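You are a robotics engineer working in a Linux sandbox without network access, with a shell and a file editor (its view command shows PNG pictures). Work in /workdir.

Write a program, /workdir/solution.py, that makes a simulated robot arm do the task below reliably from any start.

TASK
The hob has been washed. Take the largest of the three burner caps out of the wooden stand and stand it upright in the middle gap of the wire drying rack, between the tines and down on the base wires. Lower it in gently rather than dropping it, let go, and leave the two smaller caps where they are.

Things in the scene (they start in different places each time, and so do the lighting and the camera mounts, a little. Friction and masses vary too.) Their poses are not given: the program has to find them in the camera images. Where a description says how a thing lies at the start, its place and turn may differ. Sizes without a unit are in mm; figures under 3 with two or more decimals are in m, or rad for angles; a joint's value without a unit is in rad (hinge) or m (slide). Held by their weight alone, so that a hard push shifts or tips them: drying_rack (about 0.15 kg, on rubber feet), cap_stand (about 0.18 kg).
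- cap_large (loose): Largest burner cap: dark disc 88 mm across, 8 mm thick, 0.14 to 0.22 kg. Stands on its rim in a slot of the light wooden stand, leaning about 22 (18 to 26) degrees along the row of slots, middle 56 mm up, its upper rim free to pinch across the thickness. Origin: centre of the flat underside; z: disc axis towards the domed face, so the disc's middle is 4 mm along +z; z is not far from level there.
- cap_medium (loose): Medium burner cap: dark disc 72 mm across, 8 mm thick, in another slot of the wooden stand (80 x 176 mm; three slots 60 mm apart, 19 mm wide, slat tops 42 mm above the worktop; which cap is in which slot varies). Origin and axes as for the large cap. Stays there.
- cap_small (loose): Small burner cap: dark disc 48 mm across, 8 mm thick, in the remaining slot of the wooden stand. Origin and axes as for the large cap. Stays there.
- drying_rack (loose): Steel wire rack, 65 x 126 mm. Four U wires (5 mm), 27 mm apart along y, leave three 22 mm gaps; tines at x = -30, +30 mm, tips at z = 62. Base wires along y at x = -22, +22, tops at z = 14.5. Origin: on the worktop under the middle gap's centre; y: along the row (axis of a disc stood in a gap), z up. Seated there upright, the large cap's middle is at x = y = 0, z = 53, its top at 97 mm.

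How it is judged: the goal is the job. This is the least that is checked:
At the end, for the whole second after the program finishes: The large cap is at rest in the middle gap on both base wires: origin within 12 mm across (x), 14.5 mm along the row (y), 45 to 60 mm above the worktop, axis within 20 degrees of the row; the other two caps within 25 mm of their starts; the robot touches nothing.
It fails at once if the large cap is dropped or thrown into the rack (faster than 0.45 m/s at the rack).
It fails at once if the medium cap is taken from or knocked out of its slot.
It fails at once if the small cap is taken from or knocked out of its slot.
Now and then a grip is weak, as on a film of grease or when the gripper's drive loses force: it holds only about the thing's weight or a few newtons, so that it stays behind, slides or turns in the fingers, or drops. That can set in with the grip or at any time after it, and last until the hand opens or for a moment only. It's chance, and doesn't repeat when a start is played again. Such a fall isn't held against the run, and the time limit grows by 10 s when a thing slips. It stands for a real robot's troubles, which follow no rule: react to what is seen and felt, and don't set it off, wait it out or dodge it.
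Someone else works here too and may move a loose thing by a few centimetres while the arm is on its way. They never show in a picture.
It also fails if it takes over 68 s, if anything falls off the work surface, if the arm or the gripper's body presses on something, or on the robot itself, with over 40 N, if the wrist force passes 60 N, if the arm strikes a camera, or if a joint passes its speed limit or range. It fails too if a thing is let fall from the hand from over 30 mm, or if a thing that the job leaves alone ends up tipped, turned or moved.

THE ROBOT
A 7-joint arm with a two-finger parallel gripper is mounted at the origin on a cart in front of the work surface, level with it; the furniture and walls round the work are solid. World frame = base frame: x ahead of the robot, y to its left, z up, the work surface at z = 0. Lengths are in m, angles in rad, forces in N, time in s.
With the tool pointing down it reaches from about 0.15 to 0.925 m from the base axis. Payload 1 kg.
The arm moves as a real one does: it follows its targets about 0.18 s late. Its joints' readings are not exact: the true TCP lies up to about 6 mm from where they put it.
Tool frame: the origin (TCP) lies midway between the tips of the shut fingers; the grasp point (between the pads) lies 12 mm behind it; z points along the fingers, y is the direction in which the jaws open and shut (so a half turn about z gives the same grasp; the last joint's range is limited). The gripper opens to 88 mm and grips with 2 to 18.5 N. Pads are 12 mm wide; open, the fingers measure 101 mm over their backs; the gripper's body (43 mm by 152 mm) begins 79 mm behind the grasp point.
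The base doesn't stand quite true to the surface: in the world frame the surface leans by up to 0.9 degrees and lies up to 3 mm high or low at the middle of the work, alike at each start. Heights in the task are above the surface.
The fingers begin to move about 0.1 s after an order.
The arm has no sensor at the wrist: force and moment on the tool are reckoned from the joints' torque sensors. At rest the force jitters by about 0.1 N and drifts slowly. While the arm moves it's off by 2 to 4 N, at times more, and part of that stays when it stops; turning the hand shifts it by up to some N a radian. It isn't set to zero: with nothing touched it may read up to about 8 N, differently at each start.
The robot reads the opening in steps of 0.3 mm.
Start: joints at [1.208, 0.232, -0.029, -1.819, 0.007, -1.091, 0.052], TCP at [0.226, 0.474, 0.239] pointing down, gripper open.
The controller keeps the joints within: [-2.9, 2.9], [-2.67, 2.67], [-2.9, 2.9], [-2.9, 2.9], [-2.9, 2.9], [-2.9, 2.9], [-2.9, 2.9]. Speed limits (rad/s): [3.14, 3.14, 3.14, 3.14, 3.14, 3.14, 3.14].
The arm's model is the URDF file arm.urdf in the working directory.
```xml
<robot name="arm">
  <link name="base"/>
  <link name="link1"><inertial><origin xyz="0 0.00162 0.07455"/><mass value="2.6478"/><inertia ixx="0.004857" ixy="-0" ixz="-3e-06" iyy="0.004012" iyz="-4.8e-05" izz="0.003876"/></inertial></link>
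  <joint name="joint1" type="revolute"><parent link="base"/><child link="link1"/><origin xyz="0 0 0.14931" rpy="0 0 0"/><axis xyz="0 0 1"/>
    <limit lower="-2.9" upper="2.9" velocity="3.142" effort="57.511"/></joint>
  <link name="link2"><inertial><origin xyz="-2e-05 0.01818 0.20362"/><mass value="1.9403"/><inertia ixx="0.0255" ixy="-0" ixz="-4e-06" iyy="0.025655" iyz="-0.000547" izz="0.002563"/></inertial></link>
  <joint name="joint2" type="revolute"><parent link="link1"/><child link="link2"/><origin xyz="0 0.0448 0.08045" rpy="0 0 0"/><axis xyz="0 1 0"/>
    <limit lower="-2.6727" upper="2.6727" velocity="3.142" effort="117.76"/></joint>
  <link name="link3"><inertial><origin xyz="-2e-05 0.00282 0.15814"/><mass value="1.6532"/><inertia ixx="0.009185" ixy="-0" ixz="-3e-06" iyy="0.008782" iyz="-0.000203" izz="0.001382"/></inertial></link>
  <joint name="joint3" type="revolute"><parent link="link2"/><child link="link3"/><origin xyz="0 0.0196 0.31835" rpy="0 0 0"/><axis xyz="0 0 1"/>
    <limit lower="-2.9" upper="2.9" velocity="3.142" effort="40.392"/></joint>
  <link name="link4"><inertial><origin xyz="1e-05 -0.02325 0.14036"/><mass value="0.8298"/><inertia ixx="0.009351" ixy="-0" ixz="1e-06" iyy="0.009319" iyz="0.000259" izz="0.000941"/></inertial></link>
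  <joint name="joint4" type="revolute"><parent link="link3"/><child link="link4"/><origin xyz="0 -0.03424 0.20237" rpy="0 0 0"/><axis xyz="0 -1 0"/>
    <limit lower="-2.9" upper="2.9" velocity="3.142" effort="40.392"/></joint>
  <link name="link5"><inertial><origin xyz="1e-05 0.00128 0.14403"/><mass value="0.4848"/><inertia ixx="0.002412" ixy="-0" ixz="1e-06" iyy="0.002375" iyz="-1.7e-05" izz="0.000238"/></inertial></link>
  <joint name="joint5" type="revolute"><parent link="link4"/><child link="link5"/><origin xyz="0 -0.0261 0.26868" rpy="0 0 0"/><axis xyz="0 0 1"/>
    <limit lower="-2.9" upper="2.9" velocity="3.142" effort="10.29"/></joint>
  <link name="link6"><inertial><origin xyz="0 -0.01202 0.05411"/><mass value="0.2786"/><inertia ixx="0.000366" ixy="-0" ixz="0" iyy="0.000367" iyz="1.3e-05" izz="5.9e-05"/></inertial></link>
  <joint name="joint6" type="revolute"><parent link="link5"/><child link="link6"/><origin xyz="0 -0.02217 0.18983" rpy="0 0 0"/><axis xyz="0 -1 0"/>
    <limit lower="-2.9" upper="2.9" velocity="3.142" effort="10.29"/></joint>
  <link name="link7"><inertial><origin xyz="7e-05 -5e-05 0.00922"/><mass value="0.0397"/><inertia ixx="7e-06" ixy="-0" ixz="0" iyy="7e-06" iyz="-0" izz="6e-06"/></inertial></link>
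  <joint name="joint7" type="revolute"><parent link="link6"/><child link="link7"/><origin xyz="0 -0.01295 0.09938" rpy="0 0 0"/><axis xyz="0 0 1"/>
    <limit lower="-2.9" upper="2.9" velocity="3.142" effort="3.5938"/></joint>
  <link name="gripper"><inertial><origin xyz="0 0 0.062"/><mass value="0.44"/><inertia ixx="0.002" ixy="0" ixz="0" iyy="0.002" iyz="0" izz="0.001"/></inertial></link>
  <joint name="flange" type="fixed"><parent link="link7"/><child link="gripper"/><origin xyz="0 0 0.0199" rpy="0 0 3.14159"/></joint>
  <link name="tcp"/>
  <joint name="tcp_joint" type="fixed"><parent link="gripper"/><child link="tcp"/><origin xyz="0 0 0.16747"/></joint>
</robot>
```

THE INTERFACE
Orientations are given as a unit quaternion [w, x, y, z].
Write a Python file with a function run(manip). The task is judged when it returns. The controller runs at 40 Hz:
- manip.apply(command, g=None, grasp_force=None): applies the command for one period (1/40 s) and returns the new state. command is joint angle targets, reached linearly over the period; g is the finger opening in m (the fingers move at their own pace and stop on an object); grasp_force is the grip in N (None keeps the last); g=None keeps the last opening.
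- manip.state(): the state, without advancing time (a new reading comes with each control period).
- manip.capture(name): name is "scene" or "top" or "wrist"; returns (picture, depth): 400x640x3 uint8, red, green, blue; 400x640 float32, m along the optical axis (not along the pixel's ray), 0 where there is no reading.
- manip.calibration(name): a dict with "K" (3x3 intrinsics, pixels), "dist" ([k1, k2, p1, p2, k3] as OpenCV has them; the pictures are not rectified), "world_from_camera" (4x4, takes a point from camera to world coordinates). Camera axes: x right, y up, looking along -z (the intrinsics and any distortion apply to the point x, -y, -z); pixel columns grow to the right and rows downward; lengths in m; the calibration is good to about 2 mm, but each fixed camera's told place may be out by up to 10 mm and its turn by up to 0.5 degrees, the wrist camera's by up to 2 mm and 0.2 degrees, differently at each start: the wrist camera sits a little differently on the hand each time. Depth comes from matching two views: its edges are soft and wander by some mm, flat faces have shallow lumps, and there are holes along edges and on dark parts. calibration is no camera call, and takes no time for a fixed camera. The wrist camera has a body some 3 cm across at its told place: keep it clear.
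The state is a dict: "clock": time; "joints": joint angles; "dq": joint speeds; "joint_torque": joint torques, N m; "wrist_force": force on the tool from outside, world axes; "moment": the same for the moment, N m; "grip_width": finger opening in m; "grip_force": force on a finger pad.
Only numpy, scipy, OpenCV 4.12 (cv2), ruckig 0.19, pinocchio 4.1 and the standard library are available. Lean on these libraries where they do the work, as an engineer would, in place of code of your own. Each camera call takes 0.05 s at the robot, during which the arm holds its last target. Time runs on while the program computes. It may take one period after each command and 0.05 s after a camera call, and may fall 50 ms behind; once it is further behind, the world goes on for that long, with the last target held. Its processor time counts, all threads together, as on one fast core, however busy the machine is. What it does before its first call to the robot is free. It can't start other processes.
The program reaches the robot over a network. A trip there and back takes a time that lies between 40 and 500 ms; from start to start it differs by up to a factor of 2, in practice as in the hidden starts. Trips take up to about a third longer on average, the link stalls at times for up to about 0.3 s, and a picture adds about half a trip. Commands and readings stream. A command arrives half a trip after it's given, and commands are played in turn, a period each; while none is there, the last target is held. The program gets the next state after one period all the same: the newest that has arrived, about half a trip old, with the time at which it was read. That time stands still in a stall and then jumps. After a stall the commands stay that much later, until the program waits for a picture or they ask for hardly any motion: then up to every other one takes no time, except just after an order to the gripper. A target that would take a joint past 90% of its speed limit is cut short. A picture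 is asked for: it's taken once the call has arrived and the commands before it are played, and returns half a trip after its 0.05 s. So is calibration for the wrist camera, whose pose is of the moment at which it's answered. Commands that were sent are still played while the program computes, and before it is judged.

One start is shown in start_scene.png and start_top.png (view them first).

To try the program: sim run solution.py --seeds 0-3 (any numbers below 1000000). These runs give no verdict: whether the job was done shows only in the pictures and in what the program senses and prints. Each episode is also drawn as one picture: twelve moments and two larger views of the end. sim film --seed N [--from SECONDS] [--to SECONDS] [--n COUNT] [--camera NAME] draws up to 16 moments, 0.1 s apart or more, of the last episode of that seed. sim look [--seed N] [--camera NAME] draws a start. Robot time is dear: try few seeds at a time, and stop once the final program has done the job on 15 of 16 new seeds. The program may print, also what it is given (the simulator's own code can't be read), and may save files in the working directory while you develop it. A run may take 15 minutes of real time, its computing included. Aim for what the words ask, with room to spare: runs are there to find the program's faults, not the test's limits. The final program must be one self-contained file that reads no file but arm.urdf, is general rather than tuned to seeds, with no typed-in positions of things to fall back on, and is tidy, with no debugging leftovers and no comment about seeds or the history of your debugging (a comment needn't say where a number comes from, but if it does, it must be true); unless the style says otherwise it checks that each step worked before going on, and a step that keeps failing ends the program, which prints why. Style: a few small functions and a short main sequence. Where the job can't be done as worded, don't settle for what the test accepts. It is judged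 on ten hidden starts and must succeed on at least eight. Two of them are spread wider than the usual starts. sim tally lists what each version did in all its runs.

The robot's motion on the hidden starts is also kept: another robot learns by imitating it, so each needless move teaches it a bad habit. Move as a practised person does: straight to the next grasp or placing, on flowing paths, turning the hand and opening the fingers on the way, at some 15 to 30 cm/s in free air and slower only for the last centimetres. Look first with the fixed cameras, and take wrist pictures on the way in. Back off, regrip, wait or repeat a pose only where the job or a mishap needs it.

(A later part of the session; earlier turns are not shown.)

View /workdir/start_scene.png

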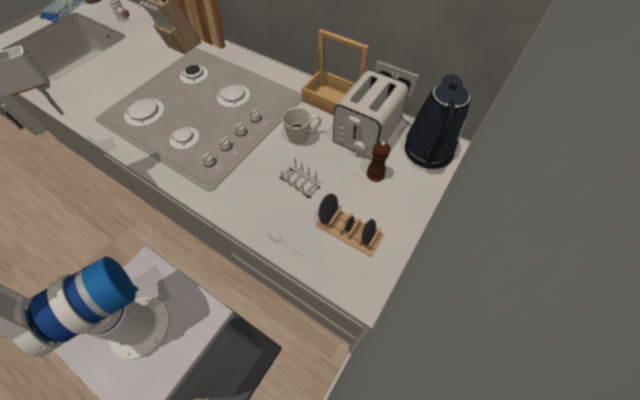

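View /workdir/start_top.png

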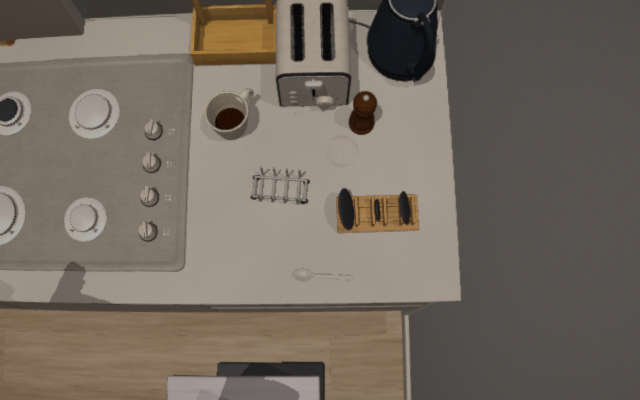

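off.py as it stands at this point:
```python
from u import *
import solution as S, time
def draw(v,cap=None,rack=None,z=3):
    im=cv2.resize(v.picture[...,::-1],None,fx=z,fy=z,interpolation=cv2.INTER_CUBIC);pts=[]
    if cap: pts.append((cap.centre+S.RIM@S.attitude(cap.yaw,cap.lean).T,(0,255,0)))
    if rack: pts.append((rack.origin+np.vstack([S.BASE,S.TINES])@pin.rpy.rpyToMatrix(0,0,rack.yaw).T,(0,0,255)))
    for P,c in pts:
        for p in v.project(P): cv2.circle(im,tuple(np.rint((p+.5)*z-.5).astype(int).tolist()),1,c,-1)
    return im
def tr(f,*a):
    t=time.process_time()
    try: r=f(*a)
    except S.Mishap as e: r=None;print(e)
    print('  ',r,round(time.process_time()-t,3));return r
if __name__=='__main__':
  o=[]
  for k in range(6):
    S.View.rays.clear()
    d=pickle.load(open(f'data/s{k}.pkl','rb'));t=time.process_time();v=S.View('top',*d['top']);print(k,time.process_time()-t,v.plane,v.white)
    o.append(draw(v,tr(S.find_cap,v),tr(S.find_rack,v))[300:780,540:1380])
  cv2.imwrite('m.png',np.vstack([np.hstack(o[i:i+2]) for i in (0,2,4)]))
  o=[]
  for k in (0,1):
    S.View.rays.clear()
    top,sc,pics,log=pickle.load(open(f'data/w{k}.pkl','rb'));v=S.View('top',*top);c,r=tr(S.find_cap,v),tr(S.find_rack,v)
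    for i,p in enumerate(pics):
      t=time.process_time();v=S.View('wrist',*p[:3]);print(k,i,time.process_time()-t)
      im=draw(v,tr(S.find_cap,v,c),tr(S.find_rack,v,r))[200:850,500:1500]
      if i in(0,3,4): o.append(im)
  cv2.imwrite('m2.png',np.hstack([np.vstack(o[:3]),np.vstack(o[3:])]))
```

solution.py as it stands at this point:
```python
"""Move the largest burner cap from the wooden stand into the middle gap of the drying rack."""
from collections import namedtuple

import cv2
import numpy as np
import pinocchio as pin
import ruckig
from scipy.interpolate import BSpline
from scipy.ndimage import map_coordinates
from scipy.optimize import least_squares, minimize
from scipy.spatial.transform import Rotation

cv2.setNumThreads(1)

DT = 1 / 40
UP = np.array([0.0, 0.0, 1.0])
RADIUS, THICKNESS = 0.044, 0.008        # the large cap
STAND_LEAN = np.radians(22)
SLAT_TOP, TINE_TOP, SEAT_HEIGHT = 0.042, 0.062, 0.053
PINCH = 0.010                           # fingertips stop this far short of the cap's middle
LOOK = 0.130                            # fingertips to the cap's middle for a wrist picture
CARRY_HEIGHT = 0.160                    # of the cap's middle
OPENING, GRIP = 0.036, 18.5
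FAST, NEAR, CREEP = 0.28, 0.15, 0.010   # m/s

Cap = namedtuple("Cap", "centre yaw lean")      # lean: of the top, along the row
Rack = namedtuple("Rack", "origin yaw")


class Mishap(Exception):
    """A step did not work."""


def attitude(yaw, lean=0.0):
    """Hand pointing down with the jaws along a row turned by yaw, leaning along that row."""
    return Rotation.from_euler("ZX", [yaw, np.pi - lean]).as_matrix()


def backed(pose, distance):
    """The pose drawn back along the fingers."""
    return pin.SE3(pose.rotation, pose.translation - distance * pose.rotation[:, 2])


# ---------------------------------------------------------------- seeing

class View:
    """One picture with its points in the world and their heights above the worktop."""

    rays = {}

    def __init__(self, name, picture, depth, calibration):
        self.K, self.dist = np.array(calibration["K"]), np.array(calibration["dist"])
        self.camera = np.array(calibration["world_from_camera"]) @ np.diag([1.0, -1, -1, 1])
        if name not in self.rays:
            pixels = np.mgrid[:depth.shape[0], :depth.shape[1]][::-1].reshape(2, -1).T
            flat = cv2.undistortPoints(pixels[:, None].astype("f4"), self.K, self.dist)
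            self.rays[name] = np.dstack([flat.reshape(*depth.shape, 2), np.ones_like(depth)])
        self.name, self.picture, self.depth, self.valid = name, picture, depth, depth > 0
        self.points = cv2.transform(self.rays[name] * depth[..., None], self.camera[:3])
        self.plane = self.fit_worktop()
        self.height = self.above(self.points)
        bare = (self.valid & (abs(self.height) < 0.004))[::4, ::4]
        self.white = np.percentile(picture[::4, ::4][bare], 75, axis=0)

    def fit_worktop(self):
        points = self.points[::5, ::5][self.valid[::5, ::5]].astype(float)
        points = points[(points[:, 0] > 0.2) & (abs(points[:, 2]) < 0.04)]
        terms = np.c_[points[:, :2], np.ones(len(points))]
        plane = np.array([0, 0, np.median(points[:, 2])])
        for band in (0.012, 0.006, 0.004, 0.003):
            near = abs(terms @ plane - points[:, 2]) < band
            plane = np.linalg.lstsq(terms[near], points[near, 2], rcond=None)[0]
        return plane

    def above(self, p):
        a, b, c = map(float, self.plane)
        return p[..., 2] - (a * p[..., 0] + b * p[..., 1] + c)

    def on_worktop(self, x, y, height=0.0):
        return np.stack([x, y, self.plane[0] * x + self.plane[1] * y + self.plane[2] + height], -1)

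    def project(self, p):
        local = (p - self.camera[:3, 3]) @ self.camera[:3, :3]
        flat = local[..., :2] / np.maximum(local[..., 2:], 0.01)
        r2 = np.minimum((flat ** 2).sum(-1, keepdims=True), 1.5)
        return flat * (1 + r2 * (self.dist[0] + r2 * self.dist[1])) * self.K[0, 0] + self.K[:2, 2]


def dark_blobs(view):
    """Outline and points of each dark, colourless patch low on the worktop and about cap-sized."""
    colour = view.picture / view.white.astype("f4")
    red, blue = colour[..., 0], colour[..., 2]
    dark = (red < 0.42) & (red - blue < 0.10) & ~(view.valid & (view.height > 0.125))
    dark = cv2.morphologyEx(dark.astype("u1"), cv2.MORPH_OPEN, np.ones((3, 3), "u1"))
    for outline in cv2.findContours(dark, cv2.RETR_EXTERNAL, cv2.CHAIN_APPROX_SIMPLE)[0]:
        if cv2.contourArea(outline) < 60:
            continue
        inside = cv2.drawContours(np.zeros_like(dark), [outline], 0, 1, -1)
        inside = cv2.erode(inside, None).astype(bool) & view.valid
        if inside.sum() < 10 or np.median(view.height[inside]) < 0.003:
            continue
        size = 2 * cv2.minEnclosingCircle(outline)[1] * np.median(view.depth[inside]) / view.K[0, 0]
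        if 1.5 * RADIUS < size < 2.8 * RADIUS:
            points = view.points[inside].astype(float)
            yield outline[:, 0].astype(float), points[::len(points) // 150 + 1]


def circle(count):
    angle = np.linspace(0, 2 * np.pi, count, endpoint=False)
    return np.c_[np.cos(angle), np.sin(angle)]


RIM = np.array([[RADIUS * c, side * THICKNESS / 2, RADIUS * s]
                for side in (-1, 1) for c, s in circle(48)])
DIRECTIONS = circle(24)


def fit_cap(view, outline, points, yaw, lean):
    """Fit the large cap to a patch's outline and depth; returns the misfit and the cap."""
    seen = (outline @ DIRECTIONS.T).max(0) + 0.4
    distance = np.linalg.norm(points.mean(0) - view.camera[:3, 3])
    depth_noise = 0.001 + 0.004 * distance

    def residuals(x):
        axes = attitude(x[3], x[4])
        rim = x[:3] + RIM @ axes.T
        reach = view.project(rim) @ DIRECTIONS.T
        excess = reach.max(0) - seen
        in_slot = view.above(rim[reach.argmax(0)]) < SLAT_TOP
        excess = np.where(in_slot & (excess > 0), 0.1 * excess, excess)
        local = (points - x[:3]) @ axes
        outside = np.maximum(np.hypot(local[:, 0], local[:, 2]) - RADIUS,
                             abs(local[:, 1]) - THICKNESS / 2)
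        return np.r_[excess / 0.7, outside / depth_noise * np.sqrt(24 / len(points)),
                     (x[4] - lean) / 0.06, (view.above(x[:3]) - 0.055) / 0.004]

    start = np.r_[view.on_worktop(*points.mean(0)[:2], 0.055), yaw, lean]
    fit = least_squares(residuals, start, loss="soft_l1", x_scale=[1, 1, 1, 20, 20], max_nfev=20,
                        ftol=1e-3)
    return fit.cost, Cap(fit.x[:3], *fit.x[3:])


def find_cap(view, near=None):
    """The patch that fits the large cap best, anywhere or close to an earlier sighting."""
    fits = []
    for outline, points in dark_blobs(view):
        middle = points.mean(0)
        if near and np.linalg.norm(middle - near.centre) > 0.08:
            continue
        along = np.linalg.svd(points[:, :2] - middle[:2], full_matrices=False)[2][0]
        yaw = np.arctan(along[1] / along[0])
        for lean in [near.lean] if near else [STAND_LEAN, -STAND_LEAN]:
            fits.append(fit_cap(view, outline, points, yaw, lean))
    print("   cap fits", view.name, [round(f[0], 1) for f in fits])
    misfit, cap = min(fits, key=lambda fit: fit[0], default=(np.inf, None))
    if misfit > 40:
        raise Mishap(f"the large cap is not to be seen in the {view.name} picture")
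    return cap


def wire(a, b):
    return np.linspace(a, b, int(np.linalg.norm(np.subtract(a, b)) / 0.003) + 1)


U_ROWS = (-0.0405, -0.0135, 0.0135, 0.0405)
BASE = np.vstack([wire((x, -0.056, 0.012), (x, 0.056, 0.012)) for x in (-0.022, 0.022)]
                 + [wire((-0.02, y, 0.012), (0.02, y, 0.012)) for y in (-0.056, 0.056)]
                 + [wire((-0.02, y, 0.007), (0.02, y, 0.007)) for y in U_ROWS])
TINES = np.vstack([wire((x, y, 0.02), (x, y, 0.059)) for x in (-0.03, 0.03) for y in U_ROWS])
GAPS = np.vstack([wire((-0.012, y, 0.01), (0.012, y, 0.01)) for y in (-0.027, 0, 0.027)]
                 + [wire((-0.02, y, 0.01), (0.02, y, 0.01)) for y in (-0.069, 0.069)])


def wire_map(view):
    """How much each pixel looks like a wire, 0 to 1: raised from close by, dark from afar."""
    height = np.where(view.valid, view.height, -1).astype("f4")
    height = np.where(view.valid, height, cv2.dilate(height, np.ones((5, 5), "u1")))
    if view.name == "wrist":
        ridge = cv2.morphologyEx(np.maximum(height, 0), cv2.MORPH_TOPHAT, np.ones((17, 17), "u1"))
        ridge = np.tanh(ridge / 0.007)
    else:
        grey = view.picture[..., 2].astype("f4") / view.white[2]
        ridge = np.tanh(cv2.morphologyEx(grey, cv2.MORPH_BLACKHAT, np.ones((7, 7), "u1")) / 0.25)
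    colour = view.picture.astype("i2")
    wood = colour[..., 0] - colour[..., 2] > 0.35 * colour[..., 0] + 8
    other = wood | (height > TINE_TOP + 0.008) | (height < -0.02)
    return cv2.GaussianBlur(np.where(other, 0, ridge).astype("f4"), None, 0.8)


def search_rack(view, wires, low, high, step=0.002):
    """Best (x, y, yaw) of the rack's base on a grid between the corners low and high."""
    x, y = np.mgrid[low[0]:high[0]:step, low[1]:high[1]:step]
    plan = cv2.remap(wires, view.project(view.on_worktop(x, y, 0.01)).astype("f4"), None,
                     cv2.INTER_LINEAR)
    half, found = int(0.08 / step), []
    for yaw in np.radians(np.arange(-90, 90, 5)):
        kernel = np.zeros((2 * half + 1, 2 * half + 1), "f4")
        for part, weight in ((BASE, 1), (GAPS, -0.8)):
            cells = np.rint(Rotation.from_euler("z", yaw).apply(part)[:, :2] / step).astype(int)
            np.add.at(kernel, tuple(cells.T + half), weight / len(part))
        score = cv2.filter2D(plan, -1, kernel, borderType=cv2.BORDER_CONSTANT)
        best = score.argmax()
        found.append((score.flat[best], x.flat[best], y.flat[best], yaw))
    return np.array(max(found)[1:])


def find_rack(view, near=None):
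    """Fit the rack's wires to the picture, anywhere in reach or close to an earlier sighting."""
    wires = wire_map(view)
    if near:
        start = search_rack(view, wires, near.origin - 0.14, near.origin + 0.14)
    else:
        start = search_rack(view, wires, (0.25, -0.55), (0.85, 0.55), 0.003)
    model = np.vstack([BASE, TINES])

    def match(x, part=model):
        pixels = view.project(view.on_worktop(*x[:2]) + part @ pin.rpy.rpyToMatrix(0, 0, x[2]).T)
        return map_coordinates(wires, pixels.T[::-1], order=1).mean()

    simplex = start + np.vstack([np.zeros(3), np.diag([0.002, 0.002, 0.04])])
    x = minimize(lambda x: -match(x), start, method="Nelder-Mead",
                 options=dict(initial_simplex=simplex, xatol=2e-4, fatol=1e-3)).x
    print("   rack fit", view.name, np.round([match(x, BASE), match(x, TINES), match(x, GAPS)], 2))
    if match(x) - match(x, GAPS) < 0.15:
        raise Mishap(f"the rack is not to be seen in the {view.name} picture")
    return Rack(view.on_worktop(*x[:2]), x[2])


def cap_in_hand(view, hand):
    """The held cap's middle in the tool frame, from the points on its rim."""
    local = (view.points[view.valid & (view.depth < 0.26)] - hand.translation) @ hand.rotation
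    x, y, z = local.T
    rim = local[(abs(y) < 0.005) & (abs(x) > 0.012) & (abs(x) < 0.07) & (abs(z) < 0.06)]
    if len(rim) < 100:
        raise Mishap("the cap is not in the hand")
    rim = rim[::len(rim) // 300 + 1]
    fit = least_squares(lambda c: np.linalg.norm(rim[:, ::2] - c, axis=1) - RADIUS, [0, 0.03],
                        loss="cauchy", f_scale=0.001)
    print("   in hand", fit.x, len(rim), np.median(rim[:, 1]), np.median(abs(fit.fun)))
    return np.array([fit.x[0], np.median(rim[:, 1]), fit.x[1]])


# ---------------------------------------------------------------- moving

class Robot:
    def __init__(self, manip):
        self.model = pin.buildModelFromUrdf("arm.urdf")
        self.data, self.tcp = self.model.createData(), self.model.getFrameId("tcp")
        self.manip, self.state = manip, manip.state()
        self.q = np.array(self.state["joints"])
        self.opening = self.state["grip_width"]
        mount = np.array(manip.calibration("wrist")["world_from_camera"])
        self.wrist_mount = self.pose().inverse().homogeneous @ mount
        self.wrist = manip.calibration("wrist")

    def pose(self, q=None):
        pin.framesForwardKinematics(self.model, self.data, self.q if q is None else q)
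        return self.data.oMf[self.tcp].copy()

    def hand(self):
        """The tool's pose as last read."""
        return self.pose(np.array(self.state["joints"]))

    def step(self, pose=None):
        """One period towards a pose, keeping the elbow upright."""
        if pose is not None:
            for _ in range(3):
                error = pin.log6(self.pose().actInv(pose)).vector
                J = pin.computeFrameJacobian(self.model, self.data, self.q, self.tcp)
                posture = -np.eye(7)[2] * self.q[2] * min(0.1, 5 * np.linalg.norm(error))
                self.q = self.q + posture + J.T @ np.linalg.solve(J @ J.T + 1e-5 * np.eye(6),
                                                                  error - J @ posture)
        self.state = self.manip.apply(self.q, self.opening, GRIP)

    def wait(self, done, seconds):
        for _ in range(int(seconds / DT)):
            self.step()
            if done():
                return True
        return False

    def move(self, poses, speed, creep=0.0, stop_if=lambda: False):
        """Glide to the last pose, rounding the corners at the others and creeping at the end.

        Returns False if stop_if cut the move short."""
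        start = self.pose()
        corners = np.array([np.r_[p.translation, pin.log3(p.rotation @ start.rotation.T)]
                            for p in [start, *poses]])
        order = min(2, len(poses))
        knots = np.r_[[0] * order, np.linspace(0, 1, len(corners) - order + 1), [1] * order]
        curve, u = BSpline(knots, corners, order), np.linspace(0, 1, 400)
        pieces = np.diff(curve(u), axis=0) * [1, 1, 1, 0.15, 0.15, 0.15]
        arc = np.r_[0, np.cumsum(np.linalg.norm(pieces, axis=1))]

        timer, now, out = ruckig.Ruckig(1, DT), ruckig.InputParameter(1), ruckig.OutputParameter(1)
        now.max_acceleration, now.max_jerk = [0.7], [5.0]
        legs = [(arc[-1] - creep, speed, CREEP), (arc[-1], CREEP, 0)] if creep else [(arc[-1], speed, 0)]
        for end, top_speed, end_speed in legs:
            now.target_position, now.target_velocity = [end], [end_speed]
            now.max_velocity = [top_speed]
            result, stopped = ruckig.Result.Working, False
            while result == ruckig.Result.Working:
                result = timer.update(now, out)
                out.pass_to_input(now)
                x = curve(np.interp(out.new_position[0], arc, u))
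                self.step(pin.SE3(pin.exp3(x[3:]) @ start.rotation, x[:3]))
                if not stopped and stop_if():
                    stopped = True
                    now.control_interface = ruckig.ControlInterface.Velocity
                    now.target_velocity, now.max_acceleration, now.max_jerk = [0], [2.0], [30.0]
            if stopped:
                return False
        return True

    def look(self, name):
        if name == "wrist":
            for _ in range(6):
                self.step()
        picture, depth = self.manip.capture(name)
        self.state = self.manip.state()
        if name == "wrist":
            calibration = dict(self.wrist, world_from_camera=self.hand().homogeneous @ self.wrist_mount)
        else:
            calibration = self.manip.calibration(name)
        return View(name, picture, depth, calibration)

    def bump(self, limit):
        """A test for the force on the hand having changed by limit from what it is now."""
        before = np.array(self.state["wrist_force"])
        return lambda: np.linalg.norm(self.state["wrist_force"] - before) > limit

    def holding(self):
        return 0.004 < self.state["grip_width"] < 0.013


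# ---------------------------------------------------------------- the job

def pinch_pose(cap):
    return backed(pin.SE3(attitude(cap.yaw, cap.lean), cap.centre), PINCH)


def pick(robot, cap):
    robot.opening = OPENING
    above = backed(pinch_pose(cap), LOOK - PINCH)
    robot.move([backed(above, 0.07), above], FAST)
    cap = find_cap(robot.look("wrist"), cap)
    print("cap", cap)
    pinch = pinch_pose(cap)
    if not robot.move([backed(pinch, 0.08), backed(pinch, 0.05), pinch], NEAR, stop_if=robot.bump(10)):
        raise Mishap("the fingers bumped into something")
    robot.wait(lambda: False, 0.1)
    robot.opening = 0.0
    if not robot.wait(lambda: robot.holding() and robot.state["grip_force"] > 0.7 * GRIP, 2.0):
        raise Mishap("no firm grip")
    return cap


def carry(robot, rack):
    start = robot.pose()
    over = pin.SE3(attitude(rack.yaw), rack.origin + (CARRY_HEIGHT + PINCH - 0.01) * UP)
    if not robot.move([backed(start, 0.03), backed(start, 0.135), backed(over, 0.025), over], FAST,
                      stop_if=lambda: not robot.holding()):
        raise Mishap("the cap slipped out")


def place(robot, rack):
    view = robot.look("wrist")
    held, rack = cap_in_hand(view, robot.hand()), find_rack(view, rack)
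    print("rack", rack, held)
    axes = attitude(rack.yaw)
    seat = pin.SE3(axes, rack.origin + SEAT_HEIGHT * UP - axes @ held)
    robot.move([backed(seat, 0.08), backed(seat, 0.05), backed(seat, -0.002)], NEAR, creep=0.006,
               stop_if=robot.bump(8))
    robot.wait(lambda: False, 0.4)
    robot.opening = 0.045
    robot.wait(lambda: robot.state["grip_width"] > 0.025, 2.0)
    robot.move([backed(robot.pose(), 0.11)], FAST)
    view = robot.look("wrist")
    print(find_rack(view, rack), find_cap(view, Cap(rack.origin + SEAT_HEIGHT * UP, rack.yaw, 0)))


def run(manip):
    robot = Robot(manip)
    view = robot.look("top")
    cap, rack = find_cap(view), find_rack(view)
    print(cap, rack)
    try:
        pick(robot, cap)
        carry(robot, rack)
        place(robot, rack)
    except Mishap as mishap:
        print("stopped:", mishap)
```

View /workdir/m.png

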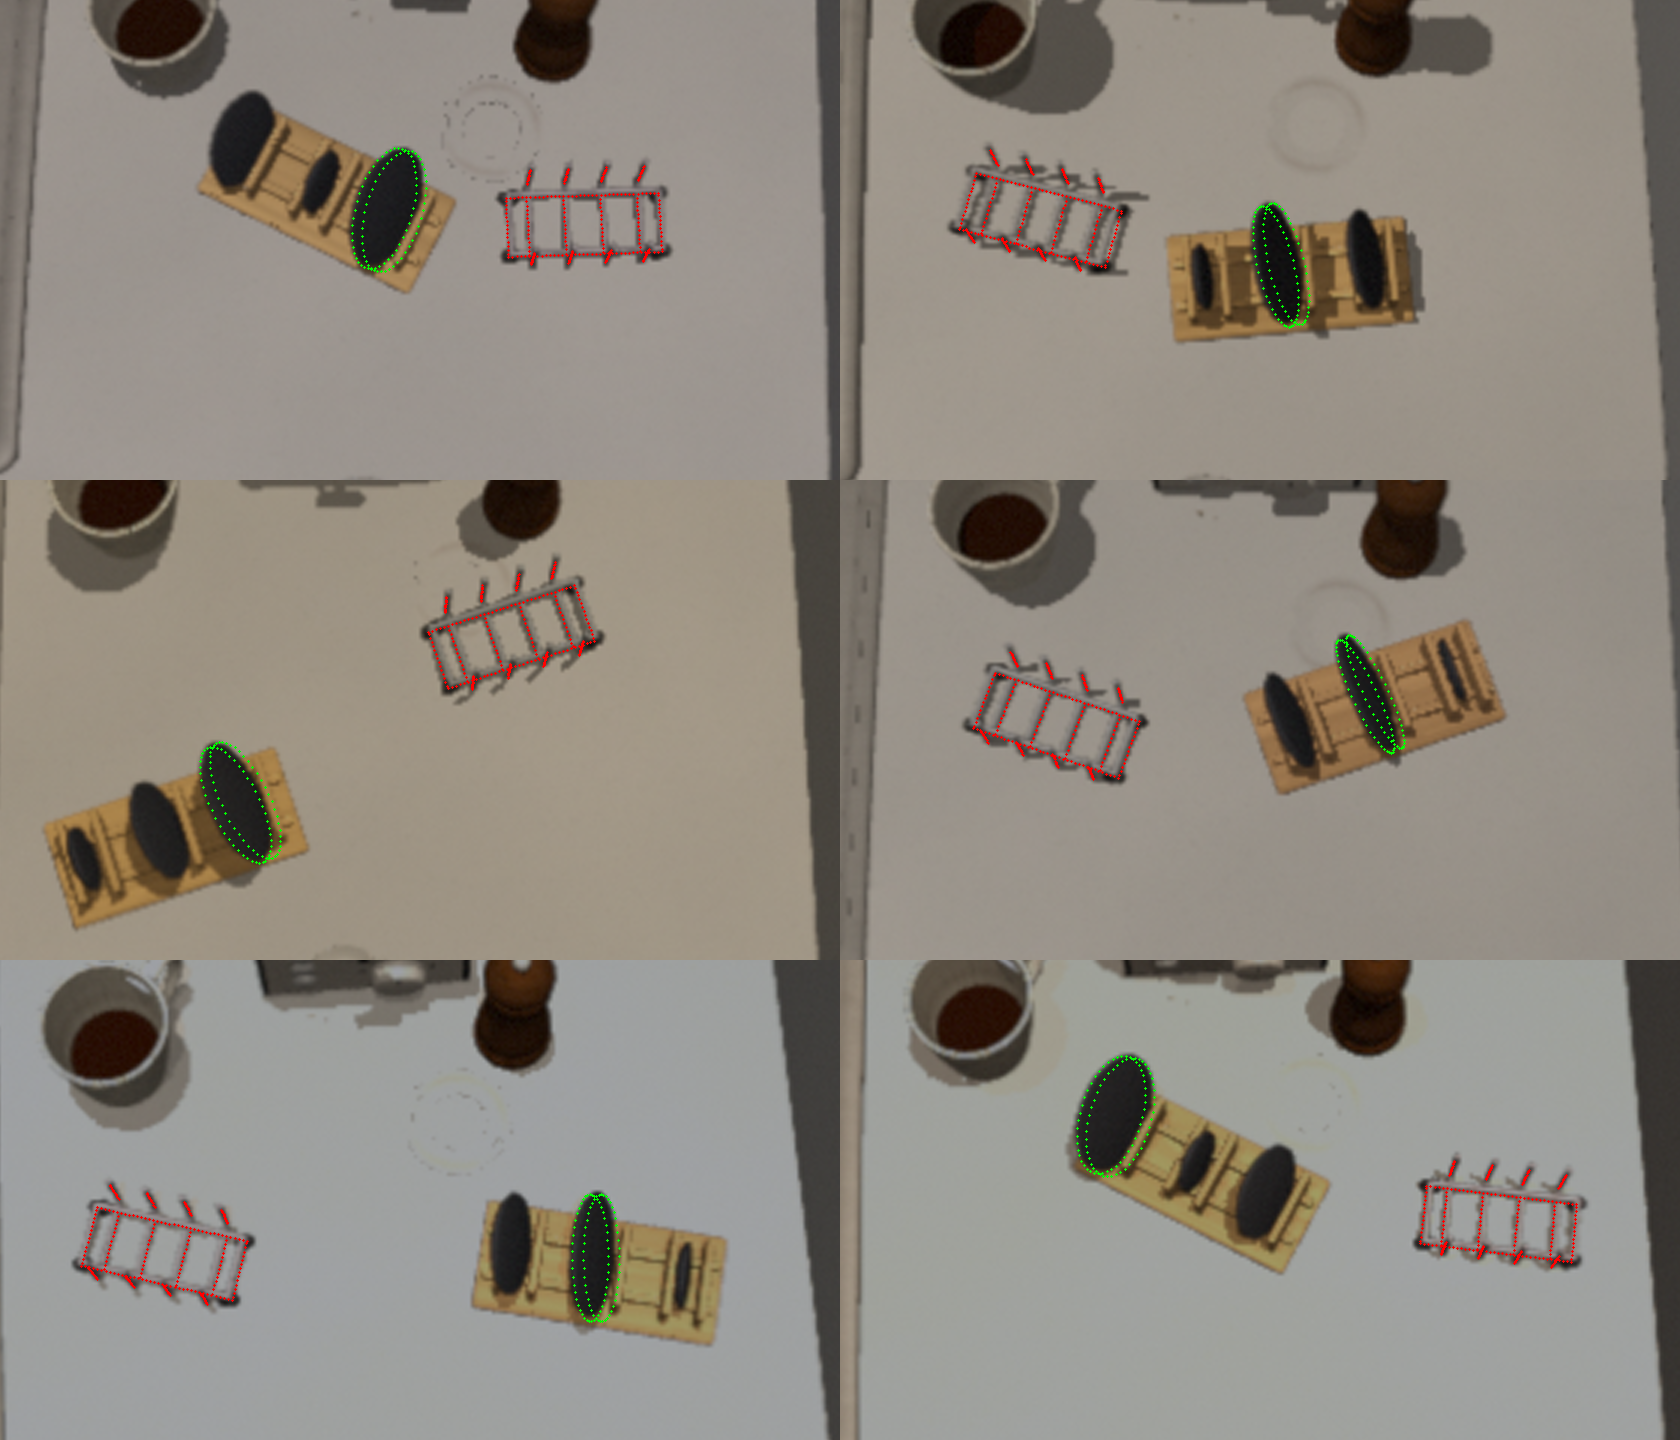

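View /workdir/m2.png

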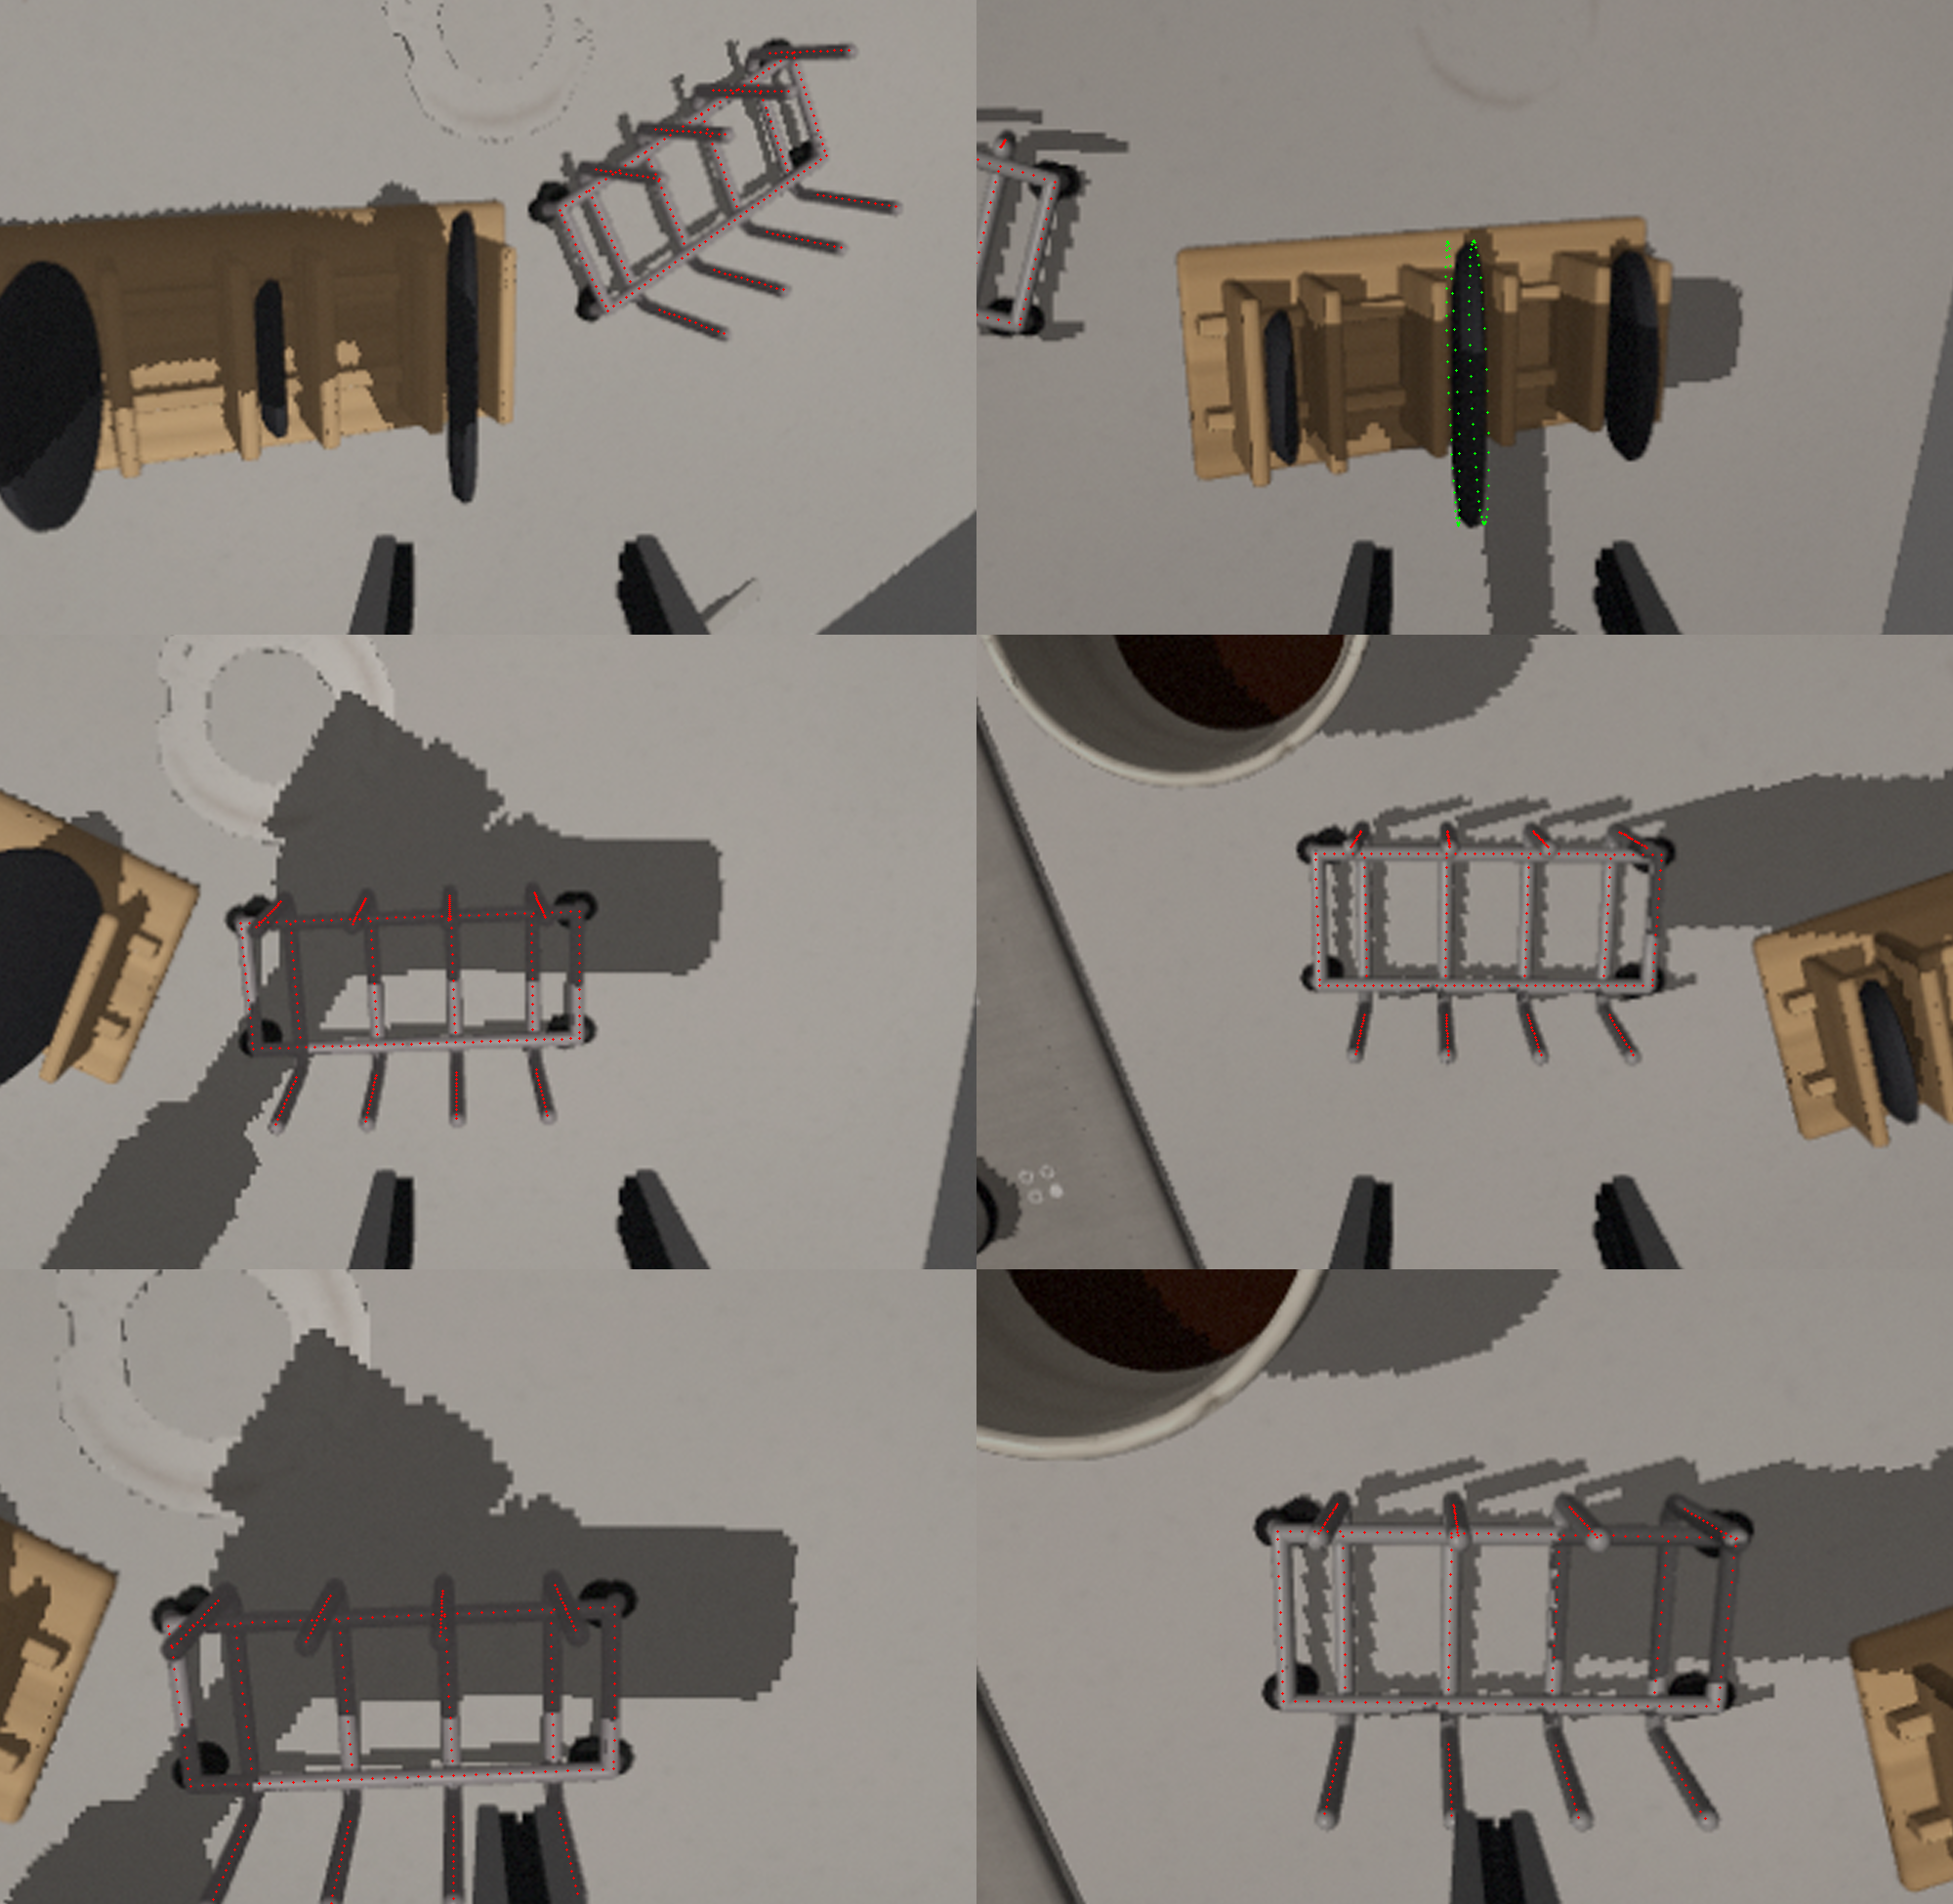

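```bash
cd /workdir; python3 -c "
from off import *
o=[]
for k in (0,1):
    S.View.rays.clear()
    top,sc,pics,log=pickle.load(open(f'data/w{k}.pkl','rb'))
    for p in pics[:3]:
      v=S.View('wrist',*p[:3]);im=cv2.convertScaleAbs(draw(v,z=5),alpha=2)
      for ol,pt in S.dark_blobs(v): cv2.polylines(im,[np.int32(ol*5+2)],True,(0,255,0))
      o.append(im[600:1400,1450:1800])
      print(v.white,v.picture[200,300:350:2,0])
cv2.imwrite('m.png',np.hstack(o))
for i in range(1,7):
  g=cv2.imread(f'pics/look_{i}.png')[100:260,190:440,2];print(np.percentile(g,[.3,1,2,3,5,8,50]))
"
```

View /workdir/m.png

```text
[160. 156. 150.] [ 90  78  79  80  80  80  86  88  88  86  18  24  22  23  25  71  82  83  94 133 177 158 163 162 161]
[163. 159. 153.] [ 80  82  80  85  85  87  89  90  86  21  22  24  24  25  26  34  81  86  85  93 162 187 178 166 167]
[157. 153. 147.] [ 22  24  24  15  17  20  24  19  23  23  19  21  17  23  15  24  23  21  31  30  70 168  78  84  87]
[142. 136. 131.] [67 65 68 77 83 82 81 57 57 60 65 73 82 80 46 18 22 22 18 20 32 58 62 78 83]
[143. 137. 132.] [82 82 82 83 62 60 60 59 59 63 66 82 83 82 63 12 17 36 36 42 42 22 58 63 65]
[145. 140. 134.] [86 86 87 87 88 87 82 37 48 44 24 16 16  9 16 17 18 12 14 17 22 14 16 16 19]
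[ 27.  31.  33.  35.  62.  93. 158.]
[ 14.  17.  21.  32.  56.  84. 155.]
[ 24.  26.  29.  31.  44.  85. 155.]
[ 24.  28.  32.  39.  56.  77. 158.]
[ 24.    29.    33.    36.    48.    80.92 159.  ]
[ 46.  47.  49.  51.  72. 107. 142.]
```

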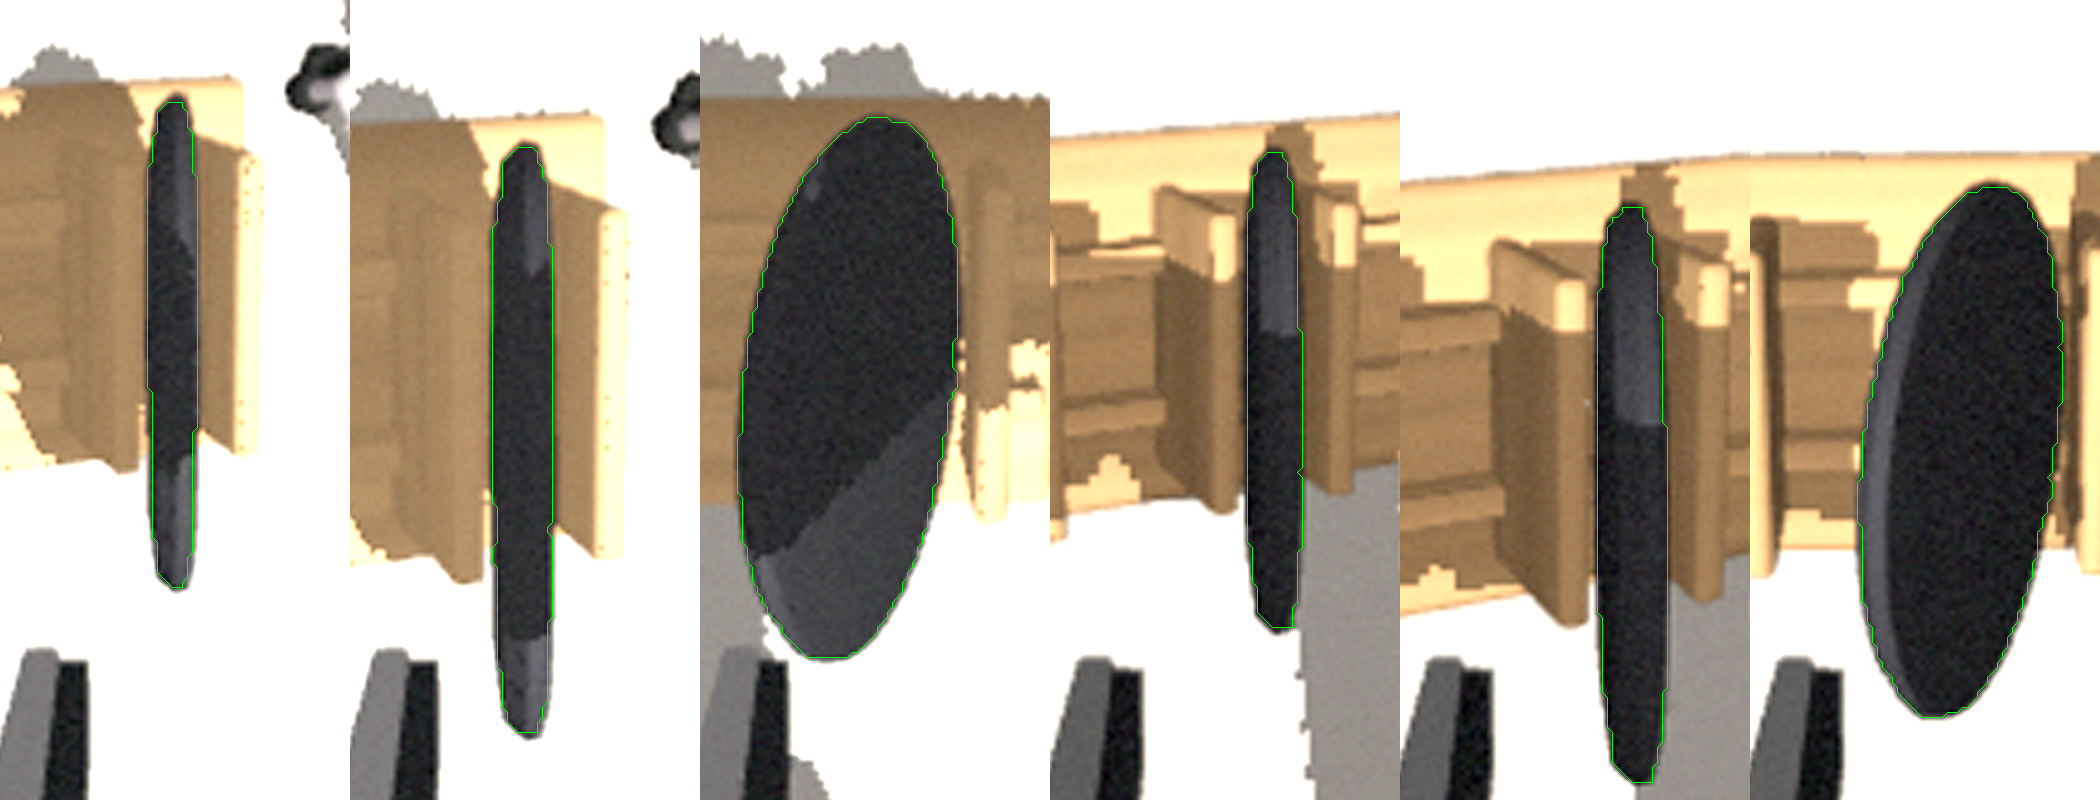

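```bash
cd /workdir; python3 - <<'E'
s=open('solution.py').read()
a=s.index('def dark_blobs');b=s.index('def wire(a')
s=s[:a]+'''def dark_patches(view):
    """Outline and points of each dark, colourless patch low on the worktop and about cap-sized."""
    red, blue = view.colour[..., 0], view.colour[..., 2]
    elsewhere = view.valid & ((view.height > 0.125) | (view.height < 0.003))
    dark = (red < 0.36) & (red - blue < 0.10) & ~elsewhere
    dark = cv2.morphologyEx(dark.astype("u1"), cv2.MORPH_OPEN, np.ones((3, 3), "u1"))
    for outline in cv2.findContours(dark, cv2.RETR_EXTERNAL, cv2.CHAIN_APPROX_NONE)[0]:
        if cv2.contourArea(outline) < 60:
            continue
        inside = cv2.drawContours(np.zeros_like(dark), [outline], 0, 1, -1)
        inside = cv2.erode(inside, None).astype(bool) & view.valid
        if inside.sum() < 10:
            continue
        radius = cv2.minEnclosingCircle(outline)[1] * np.median(view.depth[inside]) / view.K[0, 0]
        if 0.75 * RADIUS < radius < 1.4 * RADIUS:
            points = view.points[inside].astype(float)
            yield outline[:, 0].astype(float), points[::len(points) // 150 + 1]


def circle(count):
    angle = np.linspace(0, 2 * np.pi, count, endpoint=False)
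    return np.c_[np.cos(angle), np.sin(angle)]


# A cap of unit radius, thinner at its rim; y is the disc's axis.
CAP_SHAPE = np.array([[r * c, side * half, r * s] for r, half in ((1, 0.06), (0.75, 0.09))
                      for side in (-1, 1) for c, s in circle(40)])


def fit_cap(view, outline, points, yaw, lean):
    """Fit a standing disc to a patch's outline and depth; returns misfit, radius and pose."""
    normals = circle(32) @ np.linalg.inv(np.linalg.cholesky(np.cov(outline.T)))
    normals /= np.linalg.norm(normals, axis=1, keepdims=True)
    seen = (outline @ normals.T).max(0) + 0.3
    depth_noise = 0.001 + 0.004 * np.linalg.norm(points.mean(0) - view.camera[:3, 3])

    def residuals(x):
        axes, radius = attitude(x[3], x[4]), x[5]
        surface = x[:3] + radius * CAP_SHAPE @ axes.T
        reach = view.project(surface) @ normals.T
        excess = reach.max(0) - seen
        may_be_hidden = np.interp(view.above(surface[reach.argmax(0)]), [0.02, SLAT_TOP], [0.1, 1])
        excess = np.where(excess > 0, may_be_hidden * excess, excess)
        local = (points - x[:3]) @ axes
        outside = np.maximum(np.hypot(local[:, 0], local[:, 2]) - radius,
                             abs(local[:, 1]) - THICKNESS / 2)
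        return np.r_[excess / 0.7, outside / depth_noise * np.sqrt(24 / len(points)),
                     (x[4] - lean) / 0.04, (view.above(x[:3]) - 0.055) / 0.005]

    start = np.r_[view.on_worktop(*points.mean(0)[:2], 0.055), yaw, lean, RADIUS]
    fit = least_squares(residuals, start, loss="soft_l1", x_scale=[1, 1, 1, 20, 20, 1],
                        max_nfev=20, ftol=1e-3)
    return fit.cost, fit.x[5], Cap(fit.x[:3], *fit.x[3:5])


def find_cap(view, near=None):
    """The standing large cap, anywhere or close to an earlier sighting."""
    fits = []
    for outline, points in dark_patches(view):
        middle = points.mean(0)
        if view.above(middle) < 0.035 or near and np.linalg.norm(middle - near.centre) > 0.08:
            continue
        along = np.linalg.svd(points[:, :2] - middle[:2], full_matrices=False)[2][0]
        yaw = np.arctan(along[1] / along[0])
        for lean in [near.lean] if near else [STAND_LEAN, -STAND_LEAN]:
            fits.append(fit_cap(view, outline, points, yaw, lean))
    print("   cap fits", view.name, [(round(float(f[0]), 1), round(float(f[1]) * 1000, 1)) for f in fits])
    fits = [fit for fit in fits if fit[0] < 40 and abs(fit[1] - RADIUS) < 0.004]
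    if not fits:
        raise Mishap(f"the large cap is not to be seen in the {view.name} picture")
    return min(fits, key=lambda fit: fit[0])[2]


'''+s[b:]
s=s.replace('''        self.white = np.percentile(picture[::4, ::4][bare], 75, axis=0)
''','''        white = np.percentile(picture[::4, ::4][bare], 75, axis=0)
        black = np.percentile(picture[::2, ::2], 0.5)
        self.colour = (picture - np.float32(black)) / np.float32(white - black)
''')
s=s.replace('''        grey = view.picture[..., 2].astype("f4") / view.white[2]
''','''        grey = view.colour[..., 2].copy()
''')
s=s.replace('''    colour = view.picture.astype("i2")
    wood = colour[..., 0] - colour[..., 2] > 0.35 * colour[..., 0] + 8
''','''    wood = view.colour[..., 2] < 0.7 * view.colour[..., 0] - 0.05
''')
open('solution.py','w').write(s)
E
sed -i 's/S.RIM@/S.RADIUS*S.CAP_SHAPE@/; s/,v.white//' off.py; OMP_NUM_THREADS=1 python3 off.py | grep -v -i rack | sed 's/np.float64//g'
```

```text
0 0.05589751700000001 [-0.0041  0.0036  0.0111]
   cap fits top [(2.3, 41.9), (34.8, 42.2), (3.6, 34.0), (29.3, 34.6), (17.3, 59.7), (18.1, 60.6), (17.4, 63.6), (18.0, 64.2)]
   Cap(centre=array([ 0.5602, -0.148 ,  0.06  ]), yaw=(-0.4427874623232638), lean=(0.3791358110576217)) 0.117
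1 0.03582308000000012 [0.     0.0127 0.0132]
   cap fits top [(2.7, 41.3), (20.3, 41.2), (18.1, 67.6), (16.2, 66.4), (20.6, 64.6), (26.9, 64.5)]
   Cap(centre=array([ 0.5261, -0.1816,  0.0583]), yaw=(0.06115239251102779), lean=(0.3648436347418844)) 0.079
2 0.048385173000000004 [-0.0032  0.017   0.0034]
   cap fits top [(4.4, 33.4), (21.9, 33.9), (3.7, 41.5), (29.3, 42.1), (21.2, 58.7), (18.7, 58.1), (20.1, 56.9), (18.0, 56.1)]
   Cap(centre=array([ 0.4614, -0.0427,  0.0603]), yaw=(0.3192402423849306), lean=(0.35936551030366076)) 0.122
3 0.03978909900000005 [-0.005   0.0106  0.0056]
   cap fits top [(2.6, 33.4), (9.7, 33.3), (3.4, 41.3), (15.1, 41.4), (12.5, 59.1), (17.8, 60.3), (18.5, 61.7), (14.0, 60.6)]
   Cap(centre=array([ 0.577 , -0.2326,  0.0551]), yaw=(0.3204675770613681), lean=(0.36760467321414914)) 0.117
4 0.037749789000000256 [-0.0062  0.0114  0.003 ]
   cap fits top [(50.1, 52.3), (23.2, 50.2), (2.0, 41.1), (18.5, 41.2), (2.5, 33.6), (10.7, 33.5), (19.5, 61.3), (18.7, 61.1)]
   Cap(centre=array([ 0.5085, -0.2982,  0.0463]), yaw=(-0.2334320862120616), lean=(0.37132870015296093)) 0.098
5 0.03683142700000008 [-0.0028  0.0103 -0.0001]
   cap fits top [(3.7, 33.7), (18.0, 34.0), (3.8, 41.9), (43.8, 42.3), (64.5, 66.5), (63.6, 65.4), (14.4, 58.0), (20.1, 60.0), (17.2, 60.4), (17.7, 59.4)]
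   Cap(centre=array([ 0.6176, -0.0727,  0.048 ]), yaw=(-0.5140992704078923), lean=(0.3552121754472448)) 0.113
   cap fits top [(2.3, 41.9), (34.8, 42.2), (3.6, 34.0), (29.3, 34.6), (17.3, 59.7), (18.1, 60.6), (17.4, 63.6), (18.0, 64.2)]
   Cap(centre=array([ 0.5602, -0.148 ,  0.06  ]), yaw=(-0.4427874623232638), lean=(0.3791358110576217)) 0.081
0 0 0.03587667700000008
   cap fits wrist [(7.0, 41.8)]
   Cap(centre=array([ 0.5661, -0.1396,  0.0649]), yaw=(-0.45577246380273034), lean=(0.35530840084170895)) 0.016
0 1 0.010068882000000112
   cap fits wrist [(9.4, 42.0)]
   Cap(centre=array([ 0.5659, -0.1394,  0.0641]), yaw=(-0.45959175777315037), lean=(0.3505158643138033)) 0.021
0 2 0.010442088000000016
   cap fits wrist [(5.6, 43.2)]
   Cap(centre=array([ 0.5644, -0.1419,  0.0631]), yaw=(-0.45737288698515227), lean=(0.37232547267361715)) 0.017
0 3 0.010344966999999983
   cap fits wrist [(368.6, 43.6)]
the large cap is not to be seen in the wrist picture
   None 0.027
0 4 0.009925350999999694
   cap fits wrist [(350.2, 43.3)]
the large cap is not to be seen in the wrist picture
   None 0.027
0 5 0.010171496999999974
   cap fits wrist [(15.1, 42.6)]
   Cap(centre=array([ 0.565 , -0.1404,  0.0644]), yaw=(-0.44731759307238184), lean=(0.38161440097925703)) 0.021
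   cap fits top [(2.7, 41.3), (20.3, 41.2), (18.1, 67.6), (16.2, 66.4), (20.6, 64.6), (26.9, 64.5)]
   Cap(centre=array([ 0.5261, -0.1816,  0.0583]), yaw=(0.06115239251102779), lean=(0.3648436347418844)) 0.096
1 0 0.03436617499999972
   cap fits wrist [(10.3, 42.5)]
   Cap(centre=array([ 0.5205, -0.1854,  0.0626]), yaw=(0.09528792243893575), lean=(0.47780903332177277)) 0.019
1 1 0.009595887999999775
   cap fits wrist [(5.3, 35.2), (7.0, 42.7)]
   Cap(centre=array([ 0.5201, -0.1837,  0.0623]), yaw=(0.05194057497589913), lean=(0.3557857315757304)) 0.03
1 2 0.012480250999999498
   cap fits wrist [(6.7, 43.0)]
   Cap(centre=array([ 0.5193, -0.186 ,  0.0615]), yaw=(0.05505479630588711), lean=(0.37683350482909456)) 0.019
1 3 0.009600690000000078
   cap fits wrist [(5.7, 42.8)]
   Cap(centre=array([ 0.5193, -0.1843,  0.0624]), yaw=(0.05353483311131393), lean=(0.37407404684019635)) 0.02
1 4 0.010219596000000664
   cap fits wrist [(90.1, 42.5)]
the large cap is not to be seen in the wrist picture
   None 0.022
1 5 0.012707608999999565
   cap fits wrist [(351.2, 70.6)]
the large cap is not to be seen in the wrist picture
   None 0.019
```

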